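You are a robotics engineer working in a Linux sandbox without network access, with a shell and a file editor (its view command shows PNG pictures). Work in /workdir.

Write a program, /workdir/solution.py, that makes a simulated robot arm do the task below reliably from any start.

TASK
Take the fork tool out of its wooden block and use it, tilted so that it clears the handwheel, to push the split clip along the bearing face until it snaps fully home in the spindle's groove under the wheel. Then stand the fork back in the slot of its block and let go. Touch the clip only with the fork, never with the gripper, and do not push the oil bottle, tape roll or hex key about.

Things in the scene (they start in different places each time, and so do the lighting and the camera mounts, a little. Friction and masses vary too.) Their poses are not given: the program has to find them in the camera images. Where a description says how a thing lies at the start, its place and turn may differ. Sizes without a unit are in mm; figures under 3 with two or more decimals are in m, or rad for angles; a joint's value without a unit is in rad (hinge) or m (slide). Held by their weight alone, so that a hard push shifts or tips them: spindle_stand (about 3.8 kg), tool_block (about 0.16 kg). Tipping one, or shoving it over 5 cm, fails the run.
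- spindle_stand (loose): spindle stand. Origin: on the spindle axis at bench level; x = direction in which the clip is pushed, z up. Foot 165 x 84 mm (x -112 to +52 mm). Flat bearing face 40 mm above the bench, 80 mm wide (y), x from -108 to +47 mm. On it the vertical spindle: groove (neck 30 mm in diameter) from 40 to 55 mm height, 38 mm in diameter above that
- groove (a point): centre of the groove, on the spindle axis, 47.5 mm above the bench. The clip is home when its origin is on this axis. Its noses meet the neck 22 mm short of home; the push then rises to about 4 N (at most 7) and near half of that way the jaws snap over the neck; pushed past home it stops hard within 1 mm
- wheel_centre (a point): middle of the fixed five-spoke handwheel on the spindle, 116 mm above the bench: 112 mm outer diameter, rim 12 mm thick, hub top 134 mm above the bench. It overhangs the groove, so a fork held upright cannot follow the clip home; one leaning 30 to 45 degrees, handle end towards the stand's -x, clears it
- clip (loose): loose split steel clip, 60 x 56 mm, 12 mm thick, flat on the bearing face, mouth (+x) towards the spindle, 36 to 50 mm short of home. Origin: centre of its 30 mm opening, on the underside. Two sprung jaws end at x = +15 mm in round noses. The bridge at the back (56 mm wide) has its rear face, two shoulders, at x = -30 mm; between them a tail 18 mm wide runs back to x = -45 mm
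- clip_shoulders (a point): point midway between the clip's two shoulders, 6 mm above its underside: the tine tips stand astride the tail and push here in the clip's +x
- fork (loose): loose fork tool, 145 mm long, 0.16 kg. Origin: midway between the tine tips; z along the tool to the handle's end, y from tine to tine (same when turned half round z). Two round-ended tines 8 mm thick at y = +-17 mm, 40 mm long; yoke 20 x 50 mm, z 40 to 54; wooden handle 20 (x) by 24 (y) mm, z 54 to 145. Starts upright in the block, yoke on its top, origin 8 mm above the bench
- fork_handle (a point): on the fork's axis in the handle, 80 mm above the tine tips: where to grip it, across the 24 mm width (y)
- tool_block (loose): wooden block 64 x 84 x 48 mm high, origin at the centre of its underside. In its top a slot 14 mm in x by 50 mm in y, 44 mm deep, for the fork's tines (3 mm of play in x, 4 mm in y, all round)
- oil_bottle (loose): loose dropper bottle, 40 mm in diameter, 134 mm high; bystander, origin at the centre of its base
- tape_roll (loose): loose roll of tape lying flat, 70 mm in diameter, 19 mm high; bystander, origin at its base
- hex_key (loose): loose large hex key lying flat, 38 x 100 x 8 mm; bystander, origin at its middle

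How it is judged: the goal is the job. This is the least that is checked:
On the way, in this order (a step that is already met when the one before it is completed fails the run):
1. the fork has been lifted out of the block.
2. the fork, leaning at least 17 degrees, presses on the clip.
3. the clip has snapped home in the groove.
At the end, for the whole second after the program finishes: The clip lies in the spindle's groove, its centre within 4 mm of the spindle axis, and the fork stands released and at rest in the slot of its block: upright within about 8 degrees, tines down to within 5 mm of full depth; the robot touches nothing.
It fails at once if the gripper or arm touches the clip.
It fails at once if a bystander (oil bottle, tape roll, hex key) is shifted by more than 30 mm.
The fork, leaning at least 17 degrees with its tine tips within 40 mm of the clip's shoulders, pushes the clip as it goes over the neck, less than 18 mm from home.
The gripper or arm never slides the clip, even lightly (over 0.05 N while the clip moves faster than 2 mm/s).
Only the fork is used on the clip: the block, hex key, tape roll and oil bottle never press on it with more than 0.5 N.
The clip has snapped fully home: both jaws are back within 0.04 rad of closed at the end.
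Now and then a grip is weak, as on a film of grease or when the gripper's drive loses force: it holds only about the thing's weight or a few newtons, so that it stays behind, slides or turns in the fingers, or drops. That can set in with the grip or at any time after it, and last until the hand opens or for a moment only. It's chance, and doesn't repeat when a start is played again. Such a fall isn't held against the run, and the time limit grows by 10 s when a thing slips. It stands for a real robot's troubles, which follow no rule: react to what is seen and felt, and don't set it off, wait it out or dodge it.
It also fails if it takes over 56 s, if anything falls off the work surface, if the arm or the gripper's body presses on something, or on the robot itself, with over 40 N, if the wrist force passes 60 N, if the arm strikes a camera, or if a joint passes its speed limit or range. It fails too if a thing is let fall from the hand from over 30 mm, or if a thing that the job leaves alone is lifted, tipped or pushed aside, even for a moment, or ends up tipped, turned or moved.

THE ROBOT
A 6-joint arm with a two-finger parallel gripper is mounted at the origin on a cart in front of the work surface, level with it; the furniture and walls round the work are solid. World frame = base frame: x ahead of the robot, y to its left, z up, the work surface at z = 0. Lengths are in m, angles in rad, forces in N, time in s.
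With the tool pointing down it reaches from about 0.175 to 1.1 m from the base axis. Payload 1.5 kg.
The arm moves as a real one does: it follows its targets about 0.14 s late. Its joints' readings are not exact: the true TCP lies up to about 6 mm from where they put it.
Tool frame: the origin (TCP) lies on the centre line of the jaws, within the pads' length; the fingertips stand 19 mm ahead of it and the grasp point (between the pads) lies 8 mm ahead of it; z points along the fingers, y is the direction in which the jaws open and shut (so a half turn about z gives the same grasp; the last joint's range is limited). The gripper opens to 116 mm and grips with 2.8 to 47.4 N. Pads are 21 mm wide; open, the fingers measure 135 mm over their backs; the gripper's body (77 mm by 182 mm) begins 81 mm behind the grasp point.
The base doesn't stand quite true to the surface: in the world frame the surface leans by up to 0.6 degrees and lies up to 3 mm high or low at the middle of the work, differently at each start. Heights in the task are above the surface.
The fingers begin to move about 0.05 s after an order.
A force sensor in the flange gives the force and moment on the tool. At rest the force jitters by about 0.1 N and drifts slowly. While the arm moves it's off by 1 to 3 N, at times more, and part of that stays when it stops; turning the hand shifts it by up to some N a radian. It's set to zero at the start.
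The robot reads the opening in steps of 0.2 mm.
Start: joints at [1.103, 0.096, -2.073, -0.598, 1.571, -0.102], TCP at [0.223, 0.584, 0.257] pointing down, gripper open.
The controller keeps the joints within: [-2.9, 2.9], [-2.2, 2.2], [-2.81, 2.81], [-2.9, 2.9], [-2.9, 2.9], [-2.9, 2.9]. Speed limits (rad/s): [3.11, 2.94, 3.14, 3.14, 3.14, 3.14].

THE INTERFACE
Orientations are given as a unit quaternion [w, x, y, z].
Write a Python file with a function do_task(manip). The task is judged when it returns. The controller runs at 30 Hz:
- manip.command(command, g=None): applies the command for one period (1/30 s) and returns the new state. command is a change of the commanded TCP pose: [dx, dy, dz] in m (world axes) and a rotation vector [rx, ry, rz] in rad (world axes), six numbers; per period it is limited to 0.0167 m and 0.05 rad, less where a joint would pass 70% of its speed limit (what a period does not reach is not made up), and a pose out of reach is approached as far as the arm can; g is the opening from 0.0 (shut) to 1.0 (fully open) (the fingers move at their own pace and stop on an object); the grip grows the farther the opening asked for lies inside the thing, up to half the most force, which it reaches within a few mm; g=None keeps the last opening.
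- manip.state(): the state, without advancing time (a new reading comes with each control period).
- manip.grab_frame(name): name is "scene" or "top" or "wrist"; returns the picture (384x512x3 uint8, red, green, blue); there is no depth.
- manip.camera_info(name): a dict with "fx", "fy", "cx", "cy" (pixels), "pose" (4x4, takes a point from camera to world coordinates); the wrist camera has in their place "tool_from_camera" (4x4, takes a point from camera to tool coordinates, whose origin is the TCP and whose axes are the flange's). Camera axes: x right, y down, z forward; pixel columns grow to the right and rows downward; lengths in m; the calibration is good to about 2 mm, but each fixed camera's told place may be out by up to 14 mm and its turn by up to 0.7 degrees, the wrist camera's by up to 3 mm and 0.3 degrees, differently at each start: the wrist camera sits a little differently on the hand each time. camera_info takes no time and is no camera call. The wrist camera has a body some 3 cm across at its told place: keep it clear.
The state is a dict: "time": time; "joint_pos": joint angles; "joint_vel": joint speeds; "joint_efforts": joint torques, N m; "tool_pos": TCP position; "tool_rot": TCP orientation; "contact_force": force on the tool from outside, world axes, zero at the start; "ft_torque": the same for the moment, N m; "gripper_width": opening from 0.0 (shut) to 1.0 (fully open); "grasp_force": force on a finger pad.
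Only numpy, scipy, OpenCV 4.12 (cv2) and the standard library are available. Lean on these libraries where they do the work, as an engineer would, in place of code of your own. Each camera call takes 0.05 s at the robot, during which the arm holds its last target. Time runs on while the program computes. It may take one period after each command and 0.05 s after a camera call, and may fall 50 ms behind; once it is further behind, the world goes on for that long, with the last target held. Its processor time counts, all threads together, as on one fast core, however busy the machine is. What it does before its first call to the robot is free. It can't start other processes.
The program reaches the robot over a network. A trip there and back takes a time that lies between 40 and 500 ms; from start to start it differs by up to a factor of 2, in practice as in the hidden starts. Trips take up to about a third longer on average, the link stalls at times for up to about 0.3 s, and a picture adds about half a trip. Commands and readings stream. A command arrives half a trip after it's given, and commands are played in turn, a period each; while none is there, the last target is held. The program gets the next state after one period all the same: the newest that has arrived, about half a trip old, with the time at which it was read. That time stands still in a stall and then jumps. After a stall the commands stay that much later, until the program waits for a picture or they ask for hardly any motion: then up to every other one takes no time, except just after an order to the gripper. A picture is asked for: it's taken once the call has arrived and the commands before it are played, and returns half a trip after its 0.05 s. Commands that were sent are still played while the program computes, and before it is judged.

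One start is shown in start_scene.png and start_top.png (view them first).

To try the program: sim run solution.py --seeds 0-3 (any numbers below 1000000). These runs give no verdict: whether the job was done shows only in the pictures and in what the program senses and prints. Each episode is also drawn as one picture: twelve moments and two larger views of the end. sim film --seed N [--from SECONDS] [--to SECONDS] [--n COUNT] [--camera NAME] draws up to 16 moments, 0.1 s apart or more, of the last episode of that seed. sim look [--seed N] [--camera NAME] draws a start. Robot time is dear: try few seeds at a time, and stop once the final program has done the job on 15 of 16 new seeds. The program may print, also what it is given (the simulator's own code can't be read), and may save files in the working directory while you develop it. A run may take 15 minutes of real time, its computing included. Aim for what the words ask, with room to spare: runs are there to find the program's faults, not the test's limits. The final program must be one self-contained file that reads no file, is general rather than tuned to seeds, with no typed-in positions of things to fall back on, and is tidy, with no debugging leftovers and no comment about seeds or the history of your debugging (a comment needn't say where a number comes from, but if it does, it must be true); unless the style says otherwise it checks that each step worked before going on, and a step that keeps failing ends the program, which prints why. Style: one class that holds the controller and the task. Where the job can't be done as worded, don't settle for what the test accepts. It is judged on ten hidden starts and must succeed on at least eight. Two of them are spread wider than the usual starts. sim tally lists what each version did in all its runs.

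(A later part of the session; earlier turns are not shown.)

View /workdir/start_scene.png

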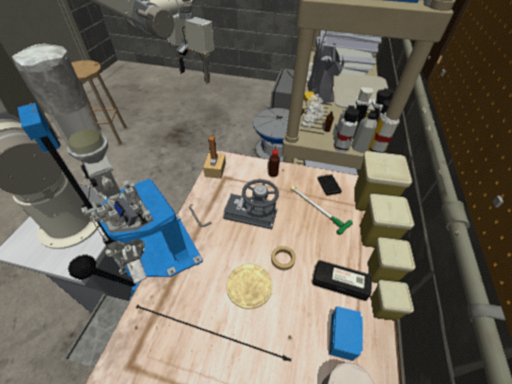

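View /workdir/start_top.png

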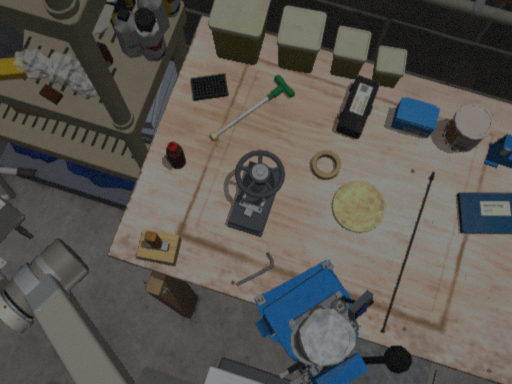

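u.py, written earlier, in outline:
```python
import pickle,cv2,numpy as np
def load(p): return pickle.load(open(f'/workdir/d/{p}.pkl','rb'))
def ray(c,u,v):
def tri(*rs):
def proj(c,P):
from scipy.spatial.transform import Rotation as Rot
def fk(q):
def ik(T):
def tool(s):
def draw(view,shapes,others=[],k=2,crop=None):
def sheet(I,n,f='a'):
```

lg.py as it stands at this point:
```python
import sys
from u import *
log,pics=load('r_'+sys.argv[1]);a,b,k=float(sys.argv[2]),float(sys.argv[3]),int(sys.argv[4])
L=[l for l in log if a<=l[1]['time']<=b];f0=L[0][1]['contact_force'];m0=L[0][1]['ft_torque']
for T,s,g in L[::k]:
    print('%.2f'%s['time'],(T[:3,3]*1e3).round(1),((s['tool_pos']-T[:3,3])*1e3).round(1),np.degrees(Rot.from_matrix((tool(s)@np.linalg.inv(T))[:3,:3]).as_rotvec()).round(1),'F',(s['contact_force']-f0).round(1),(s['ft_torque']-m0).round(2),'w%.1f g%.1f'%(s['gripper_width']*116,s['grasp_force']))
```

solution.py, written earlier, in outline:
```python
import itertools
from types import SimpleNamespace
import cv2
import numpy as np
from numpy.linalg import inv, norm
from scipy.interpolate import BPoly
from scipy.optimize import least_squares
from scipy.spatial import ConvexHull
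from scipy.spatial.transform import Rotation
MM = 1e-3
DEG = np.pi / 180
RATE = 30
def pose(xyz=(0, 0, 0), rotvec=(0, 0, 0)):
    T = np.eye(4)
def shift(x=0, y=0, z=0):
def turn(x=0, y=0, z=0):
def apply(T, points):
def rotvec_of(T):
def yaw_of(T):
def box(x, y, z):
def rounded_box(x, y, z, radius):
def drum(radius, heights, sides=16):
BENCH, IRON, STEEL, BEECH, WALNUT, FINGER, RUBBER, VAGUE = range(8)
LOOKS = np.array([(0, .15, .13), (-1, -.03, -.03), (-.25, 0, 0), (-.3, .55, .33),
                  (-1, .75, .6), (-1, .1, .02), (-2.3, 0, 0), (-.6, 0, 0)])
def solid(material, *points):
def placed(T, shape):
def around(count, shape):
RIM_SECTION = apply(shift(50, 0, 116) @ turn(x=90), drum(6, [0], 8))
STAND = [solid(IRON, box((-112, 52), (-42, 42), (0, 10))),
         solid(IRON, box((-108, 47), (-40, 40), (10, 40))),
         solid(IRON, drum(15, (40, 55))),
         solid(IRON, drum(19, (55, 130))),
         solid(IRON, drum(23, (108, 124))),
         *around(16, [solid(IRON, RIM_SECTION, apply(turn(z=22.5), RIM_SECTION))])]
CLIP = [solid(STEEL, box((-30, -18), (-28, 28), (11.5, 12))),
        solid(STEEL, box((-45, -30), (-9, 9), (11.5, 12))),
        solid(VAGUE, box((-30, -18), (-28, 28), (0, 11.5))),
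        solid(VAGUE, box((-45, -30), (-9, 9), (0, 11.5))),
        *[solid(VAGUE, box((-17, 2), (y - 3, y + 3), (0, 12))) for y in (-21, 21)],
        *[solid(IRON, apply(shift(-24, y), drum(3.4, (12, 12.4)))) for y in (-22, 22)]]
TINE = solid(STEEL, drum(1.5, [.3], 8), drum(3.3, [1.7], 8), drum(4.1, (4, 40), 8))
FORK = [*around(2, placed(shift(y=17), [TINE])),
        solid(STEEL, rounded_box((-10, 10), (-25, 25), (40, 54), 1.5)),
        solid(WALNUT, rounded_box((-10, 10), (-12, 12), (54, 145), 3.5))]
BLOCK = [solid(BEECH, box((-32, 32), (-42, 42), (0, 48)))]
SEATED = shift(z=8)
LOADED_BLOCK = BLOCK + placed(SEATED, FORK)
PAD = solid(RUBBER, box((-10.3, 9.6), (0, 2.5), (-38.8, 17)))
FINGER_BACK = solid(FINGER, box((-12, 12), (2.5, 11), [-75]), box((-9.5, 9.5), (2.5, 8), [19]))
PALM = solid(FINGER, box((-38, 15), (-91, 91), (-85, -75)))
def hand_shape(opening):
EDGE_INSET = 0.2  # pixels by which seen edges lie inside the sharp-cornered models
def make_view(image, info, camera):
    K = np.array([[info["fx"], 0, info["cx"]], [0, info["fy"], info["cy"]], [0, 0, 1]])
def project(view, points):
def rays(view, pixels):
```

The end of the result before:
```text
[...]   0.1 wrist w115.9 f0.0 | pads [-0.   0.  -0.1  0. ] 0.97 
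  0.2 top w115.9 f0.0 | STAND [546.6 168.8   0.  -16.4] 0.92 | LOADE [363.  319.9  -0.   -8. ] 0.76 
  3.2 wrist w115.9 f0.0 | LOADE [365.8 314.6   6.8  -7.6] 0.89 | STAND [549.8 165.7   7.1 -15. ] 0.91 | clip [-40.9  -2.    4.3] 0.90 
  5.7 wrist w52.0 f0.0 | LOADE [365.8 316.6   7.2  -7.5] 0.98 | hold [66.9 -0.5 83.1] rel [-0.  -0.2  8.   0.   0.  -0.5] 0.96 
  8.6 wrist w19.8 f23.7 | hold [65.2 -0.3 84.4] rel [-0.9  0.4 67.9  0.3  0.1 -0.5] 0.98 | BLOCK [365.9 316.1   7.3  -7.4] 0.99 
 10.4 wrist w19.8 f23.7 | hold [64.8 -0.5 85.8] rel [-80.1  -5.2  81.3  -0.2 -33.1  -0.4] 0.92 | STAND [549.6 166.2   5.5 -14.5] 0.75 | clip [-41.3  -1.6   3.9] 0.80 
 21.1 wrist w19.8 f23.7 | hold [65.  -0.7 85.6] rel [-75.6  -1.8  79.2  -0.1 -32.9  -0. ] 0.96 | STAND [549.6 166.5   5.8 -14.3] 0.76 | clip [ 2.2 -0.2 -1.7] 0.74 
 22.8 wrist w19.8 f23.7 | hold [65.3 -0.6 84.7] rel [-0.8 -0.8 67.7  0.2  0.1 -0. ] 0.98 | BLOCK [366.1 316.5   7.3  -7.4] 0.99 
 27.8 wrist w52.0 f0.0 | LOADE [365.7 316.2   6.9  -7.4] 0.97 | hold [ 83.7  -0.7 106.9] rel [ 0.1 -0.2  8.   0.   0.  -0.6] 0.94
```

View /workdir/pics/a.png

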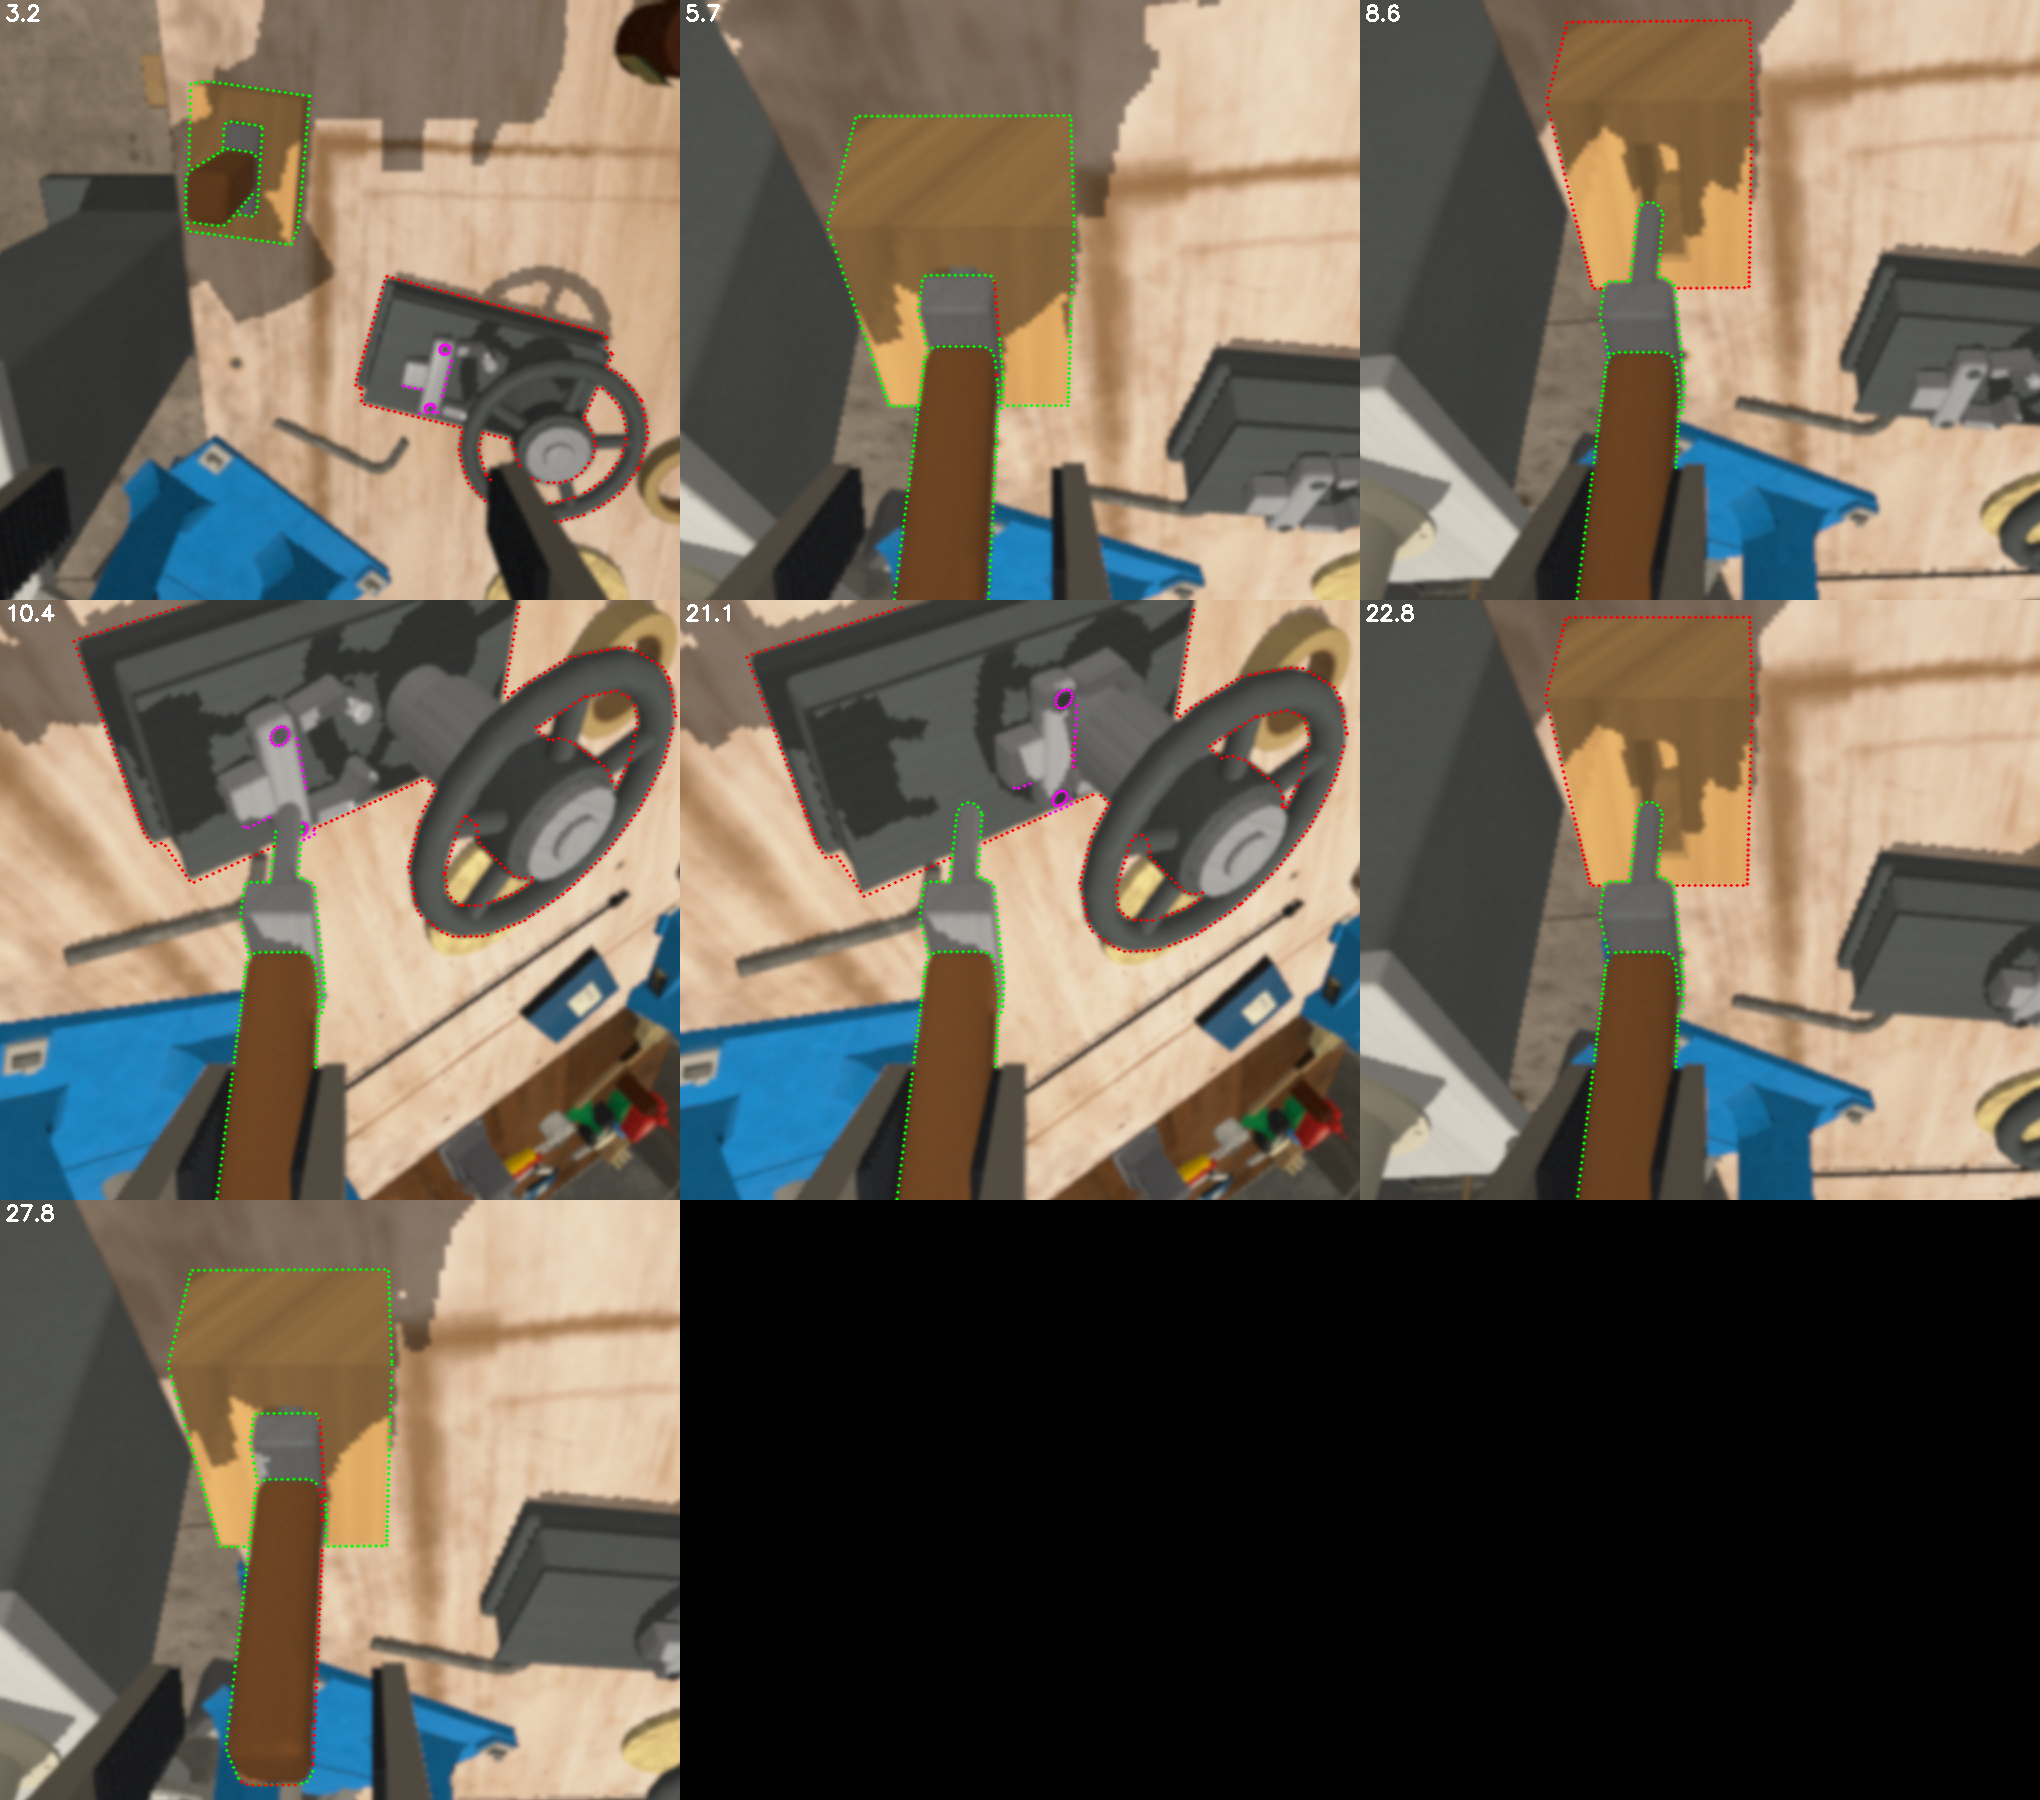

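```bash
cd /workdir; cat > pf.py <<'E'
import sys
from u import *
from solution import *
I=[]
for seed in sys.argv[1:]:
  log,pics=load('r_'+seed)
  im=np.full((400,900,3),255,np.uint8);f=lambda x,y:(int((x+60)*13),int(300-y*18))
  for x in range(-60,10,10): cv2.line(im,f(x,-6),f(x,17),(220,)*3);cv2.putText(im,str(x),f(x,-5),0,.5,0)
  for y in range(-5,16,5): cv2.line(im,f(-60,y),f(10,y),(220,)*3);cv2.putText(im,str(y),f(-60,y),0,.5,0)
  cv2.putText(im,seed+'  -Fx red, Fz blue, z-44 green, y magenta',(100,20),0,.6,0)
  for a,b in zip(pics,pics[1:]):
    if a['pre']['hold'] is None or b['pre']['hold'] is None or not any(n=='CLIP' for n,_,_ in a['fits']): continue
    S=b['pre']['stand'];h=b['pre']['hold'];L=[l[1] for l in log if a['state']['time']<l[1]['time']<b['state']['time']];f0=L[0]['contact_force']
    if len(L)<90: continue
    P=np.array([(inv(S)@tool(s)@h@TIPS)[:3,3]*1e3 for s in L])+[34,0,-44];F=np.array([(s['contact_force']-f0)@S[:3,:3] for s in L])
    for y,c in ((-F[:,0],(0,0,255)),(F[:,2],(255,0,0)),(P[:,2],(0,160,0)),(P[:,1],(255,0,255))): cv2.polylines(im,[np.int32([f(*p) for p in zip(P[:,0],y)])],0,c,1,cv2.LINE_AA)
  I.append(im)
  v=[(abs(l[1]['joint_vel']).max(),l[1]['time']) for l in log];print(seed,max(v))
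sheet(I,2)
E
python3 pf.py 9 10; python3 lg.py 9 5.6 9 4;python3 lg.py 9 24.5 30 5
```

View /workdir/pics/a.png

View /workdir/pics/film_19_9.png

```text
9 (np.float64(1.685640289643409), 10.3)
10 (np.float64(0.7799375329008191), 1.775)
5.62 [468.4 312.1 119.5] [0.1 0.1 0.2] [-0.  0.  0.] F [0. 0. 0.] [0. 0. 0.] w52.0 g0.0
5.76 [467.  312.1 118.1] [1.5 0.2 1.7] [-0.1  0.2  0.6] F [ 0.2  0.3 -0.2] [-0.   -0.01 -0.02] w52.0 g0.0
5.89 [467.  312.1 118.1] [1.8 0.7 1.6] [-0.  -0.1  0.3] F [-0.2 -0.1 -0.8] [ 0.01  0.01 -0.03] w52.0 g0.0
6.02 [467.  312.1 118.1] [1.7 1.1 1.5] [ 0.1 -0.2  0.1] F [ 0.1  0.6 -0.2] [ 0.01  0.   -0.02] w52.0 g0.0
6.16 [467.  312.1 118.1] [1.6 1.3 1.5] [ 0.1 -0.2  0.1] F [-0.1  0.4 -0.6] [ 0.01 -0.01 -0.02] w52.0 g0.0
6.29 [467.  312.1 118.1] [1.6 1.4 1.4] [ 0.1 -0.2  0. ] F [-0.1  0.6 -0.5] [-0.01 -0.01 -0.01] w52.0 g0.0
6.42 [467.  312.1 118.1] [1.4 1.3 1.3] [ 0.1 -0.2  0. ] F [ 0.1  0.5 -0.3] [ 0.01 -0.02 -0.  ] w52.0 g0.0
6.54 [467.  312.1 118.1] [0.6 0.7 0.7] [ 0.  -0.1  0. ] F [ 0.4  0.7 -0.5] [-0.    0.01 -0.02] w52.0 g0.0
6.69 [467.  312.1 118.1] [0.1 0.4 0.3] [ 0. -0.  0.] F [ 0.2  0.4 -0.3] [-0.01 -0.01 -0.03] w52.0 g0.0
6.83 [467.  312.1 118.1] [0.  0.4 0.3] [ 0. -0.  0.] F [ 0.2  0.5 -0.1] [-0.01  0.   -0.03] w43.9 g0.0
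6.96 [467.  312.1 118.1] [-0.   0.4  0.2] [ 0. -0.  0.] F [ 0.3  0.1 -0.4] [-0.01  0.   -0.03] w27.0 g0.0
7.09 [467.  312.1 118.1] [-0.   0.3  0.2] [ 0. -0.  0.] F [0.  0.5 1.1] [-0.18  0.09 -0.02] w19.8 g23.7
7.22 [467.  312.1 118.1] [-0.   0.4  0.2] [ 0. -0.  0.] F [0.2 0.2 1. ] [-0.16  0.09 -0.01] w19.8 g23.7
7.36 [467.  312.1 119.2] [-0.   0.4 -0.9] [ 0. -0.  0.] F [-0.   0.3  0.9] [-0.15  0.08 -0.01] w19.8 g23.7
7.49 [467.  312.1 122.6] [-0.   0.4 -4.3] [ 0. -0.  0.] F [0.3 0.3 1.1] [-0.18  0.07 -0.01] w19.8 g23.7
7.62 [467.  312.1 128. ] [-0.2  0.3 -9.6] [ 0. -0.  0.] F [ 0.2  0.9 -2.9] [ 0.27 -0.13 -0.  ] w19.8 g23.7
7.76 [467.  312.1 134.9] [ -1.9  -0.9 -12.8] [-0.2  0.2  0. ] F [ 0.2  0.8 -2.8] [ 0.26 -0.08 -0.02] w19.8 g23.7
7.89 [467.  312.1 142.8] [ -3.2  -1.9 -14.1] [-0.2  0.3  0. ] F [ 0.   0.5 -3.8] [ 0.24 -0.17  0.03] w19.8 g23.7
8.02 [467.  312.1 151.2] [ -2.4  -1.3 -14. ] [-0.1  0.2  0. ] F [ 0.1  0.2 -3.2] [ 0.26 -0.11 -0.02] w19.8 g23.7
8.16 [467.  312.1 159.3] [ -0.7  -0.1 -11.8] [-0.  0.  0.] F [ 0.3  0.6 -2.5] [ 0.24 -0.1  -0.02] w19.8 g23.7
8.29 [467.  312.1 166.5] [ -0.3   0.2 -10.4] [0. 0. 0.] F [ 0.1 -0.  -2.1] [ 0.25 -0.1  -0.02] w19.8 g23.7
8.43 [467.  312.1 172.3] [-0.3  0.2 -8.6] [0. 0. 0.] F [-0.3  0.4 -3. ] [ 0.24 -0.11 -0.02] w19.8 g23.7
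8.55 [467.  312.1 176.2] [-0.2  0.3 -6.5] [ 0. -0.  0.] F [-0.1 -0.1 -2.3] [ 0.24 -0.1  -0.02] w19.8 g23.7
8.69 [467.  312.1 178. ] [-0.1  0.3 -3.2] [ 0. -0.  0.] F [ 0.   0.8 -2.6] [ 0.23 -0.1  -0.03] w19.8 g23.7
8.82 [467.  312.1 178.1] [-0.1  0.3 -0.8] [ 0. -0.  0.] F [ 0.1  0.6 -2.6] [ 0.22 -0.09 -0.03] w19.8 g23.7
24.56 [467.6 313.  178.6] [-0.2 -0.  -0. ] [-0.  0.  0.] F [0. 0. 0.] [0. 0. 0.] w19.8 g23.7
24.73 [467.9 313.3 171.8] [-0.4 -0.3  6.5] [ 0.1  0.  -0. ] F [ 0.  -0.1  0.4] [-0.01 -0.01  0.01] w19.8 g23.7
24.89 [468.2 313.6 165. ] [-0.7 -0.6  8.4] [ 0.1  0.3 -0. ] F [0.1 0.2 0.1] [-0.01  0.02 -0.  ] w19.8 g23.7
25.06 [468.2 313.6 165. ] [1.3 0.5 2. ] [ 0.1  0.1 -0.1] F [-0.2  0.1 -0.3] [ 0.02 -0.    0.  ] w19.8 g23.7
25.23 [468.2 313.6 165. ] [2.1 0.8 1.5] [ 0.1 -0.1 -0.1] F [-0.3 -0.   0. ] [ 0.01 -0.01  0.  ] w19.8 g23.7
25.39 [468.2 313.6 165. ] [1.1 0.  0.5] [ 0.  -0.  -0.1] F [0.1 0.2 0.2] [-0.    0.    0.01] w19.8 g23.7
25.52 [468.2 313.6 165. ] [ 0.5 -0.4 -0.1] [-0.   0.  -0.1] F [ 0.3 -0.2  0.1] [0.01 0.   0.  ] w19.8 g23.7
25.73 [468.2 313.6 164.2] [ 0.5 -0.5  0.5] [-0.   0.  -0.1] F [ 0.2 -0.2  0.3] [ 0.   -0.01  0.01] w19.8 g23.7
25.89 [468.2 313.6 161.1] [ 0.5 -0.5  3.5] [ 0.  -0.  -0.1] F [ 0.  -0.   0.3] [-0.01 -0.    0.01] w19.8 g23.7
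26.06 [468.2 313.6 155.9] [ 0.8 -0.3  6.8] [ 0.1 -0.1 -0.1] F [ 0.1 -0.1  0.5] [-0.    0.01  0.01] w19.8 g23.7
26.07 [468.2 313.7 149.3] [ 0.7 -0.4 13.2] [ 0.1 -0.1 -0.1] F [ 0.  -0.1  0.3] [-0.    0.    0.01] w19.8 g23.7
26.38 [468.2 313.7 142. ] [-0.1 -0.1 11.9] [-0.  0.  0.] F [-0.2 -0.   0.4] [-0.02  0.01 -0.01] w19.8 g23.7
26.56 [468.2 313.7 134.9] [ 0.2  0.3 13.6] [ 0. -0.  0.] F [-0.1  0.1  0.4] [-0.01  0.01 -0.01] w19.8 g23.7
26.73 [468.2 313.7 128.8] [-0.2  0.  12. ] [-0.  0.  0.] F [-0.2 -0.3 -0.3] [-0.    0.   -0.01] w19.8 g23.7
26.89 [468.2 313.7 124.4] [-0.2  0.   9.5] [-0.  0.  0.] F [0.5 0.2 0.3] [ 0.01  0.01 -0.  ] w19.8 g23.7
27.06 [468.2 313.7 122.2] [-0.1  0.1  5.9] [-0.  0.  0.] F [ 0.3 -0.1  0.4] [0.01 0.   0.  ] w19.8 g23.7
27.23 [468.2 313.7 121.4] [-0.1  0.1  2.7] [-0.  0.  0.] F [-0.4  0.2  0.2] [0.01 0.01 0.  ] w19.8 g23.7
27.39 [468.2 313.7 120.4] [-0.1  0.1  1.8] [-0.  0.  0.] F [-0.1 -0.1  0.4] [0.   0.01 0.  ] w19.8 g23.7
27.55 [468.2 313.8 119.4] [0.  0.2 1.9] [ 0. -0.  0.] F [ 0.1 -0.2  0.3] [-0.  0.  0.] w19.8 g23.7
27.73 [468.2 313.8 118.4] [-0.   0.1  1.8] [ 0. -0.  0.] F [-0.1  0.3  0.1] [0.01 0.   0.01] w19.8 g23.7
27.89 [468.2 313.8 117.4] [-0.   0.1  1.7] [-0. -0.  0.] F [ 0.  -0.1 -0.2] [0.01 0.   0.  ] w19.8 g23.7
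28.05 [468.2 313.8 116.4] [0.1 0.1 2. ] [-0. -0.  0.] F [-0.9 -0.2  7.1] [-0.85  0.51 -0.1 ] w19.8 g23.7
28.22 [468.2 313.8 116.4] [0.6 0.2 1.9] [-0.  -0.1  0.1] F [-2.  -0.9 14.3] [-1.73  0.98 -0.18] w19.8 g23.7
28.39 [468.2 313.8 116.4] [0.4 0.1 0.4] [-0.  -0.1  0. ] F [0.1 0.2 2.2] [-0.25  0.09  0.01] w33.0 g0.0
28.55 [468.2 313.8 116.4] [ 0.2 -0.1 -0. ] [-0.1 -0.   0. ] F [-0.1 -0.2  2.1] [-0.25  0.09  0.  ] w50.3 g0.0
28.72 [468.2 313.8 116.4] [ 0.1  0.  -0.1] [-0. -0.  0.] F [0.1 0.2 2.2] [-0.25  0.09  0.  ] w52.0 g0.0
28.88 [468.2 313.8 116.7] [ 0.   0.1 -0.4] [-0. -0.  0.] F [ 0.2 -0.1  2.2] [-0.25  0.09  0.  ] w52.0 g0.0
29.06 [468.2 313.8 126.8] [ -0.    0.1 -10.5] [-0. -0.  0.] F [0.1 0.3 2.2] [-0.24  0.09 -0.  ] w52.0 g0.0
29.22 [468.2 313.8 141.4] [ -2.2  -1.4 -20.9] [-0.2  0.3  0. ] F [-0.3 -0.2  1.1] [-0.23  0.09  0.01] w52.0 g0.0
29.38 [468.2 313.8 146.4] [ -2.8  -1.9 -10.6] [-0.2  0.3  0. ] F [ 0.1 -0.1  2.2] [-0.26  0.11  0.  ] w52.0 g0.0
29.56 [468.2 313.8 146.4] [ 0.   0.1 -0.5] [ 0.1 -0.1  0. ] F [ 0.1 -0.4  2. ] [-0.26  0.1   0.01] w52.0 g0.0
```

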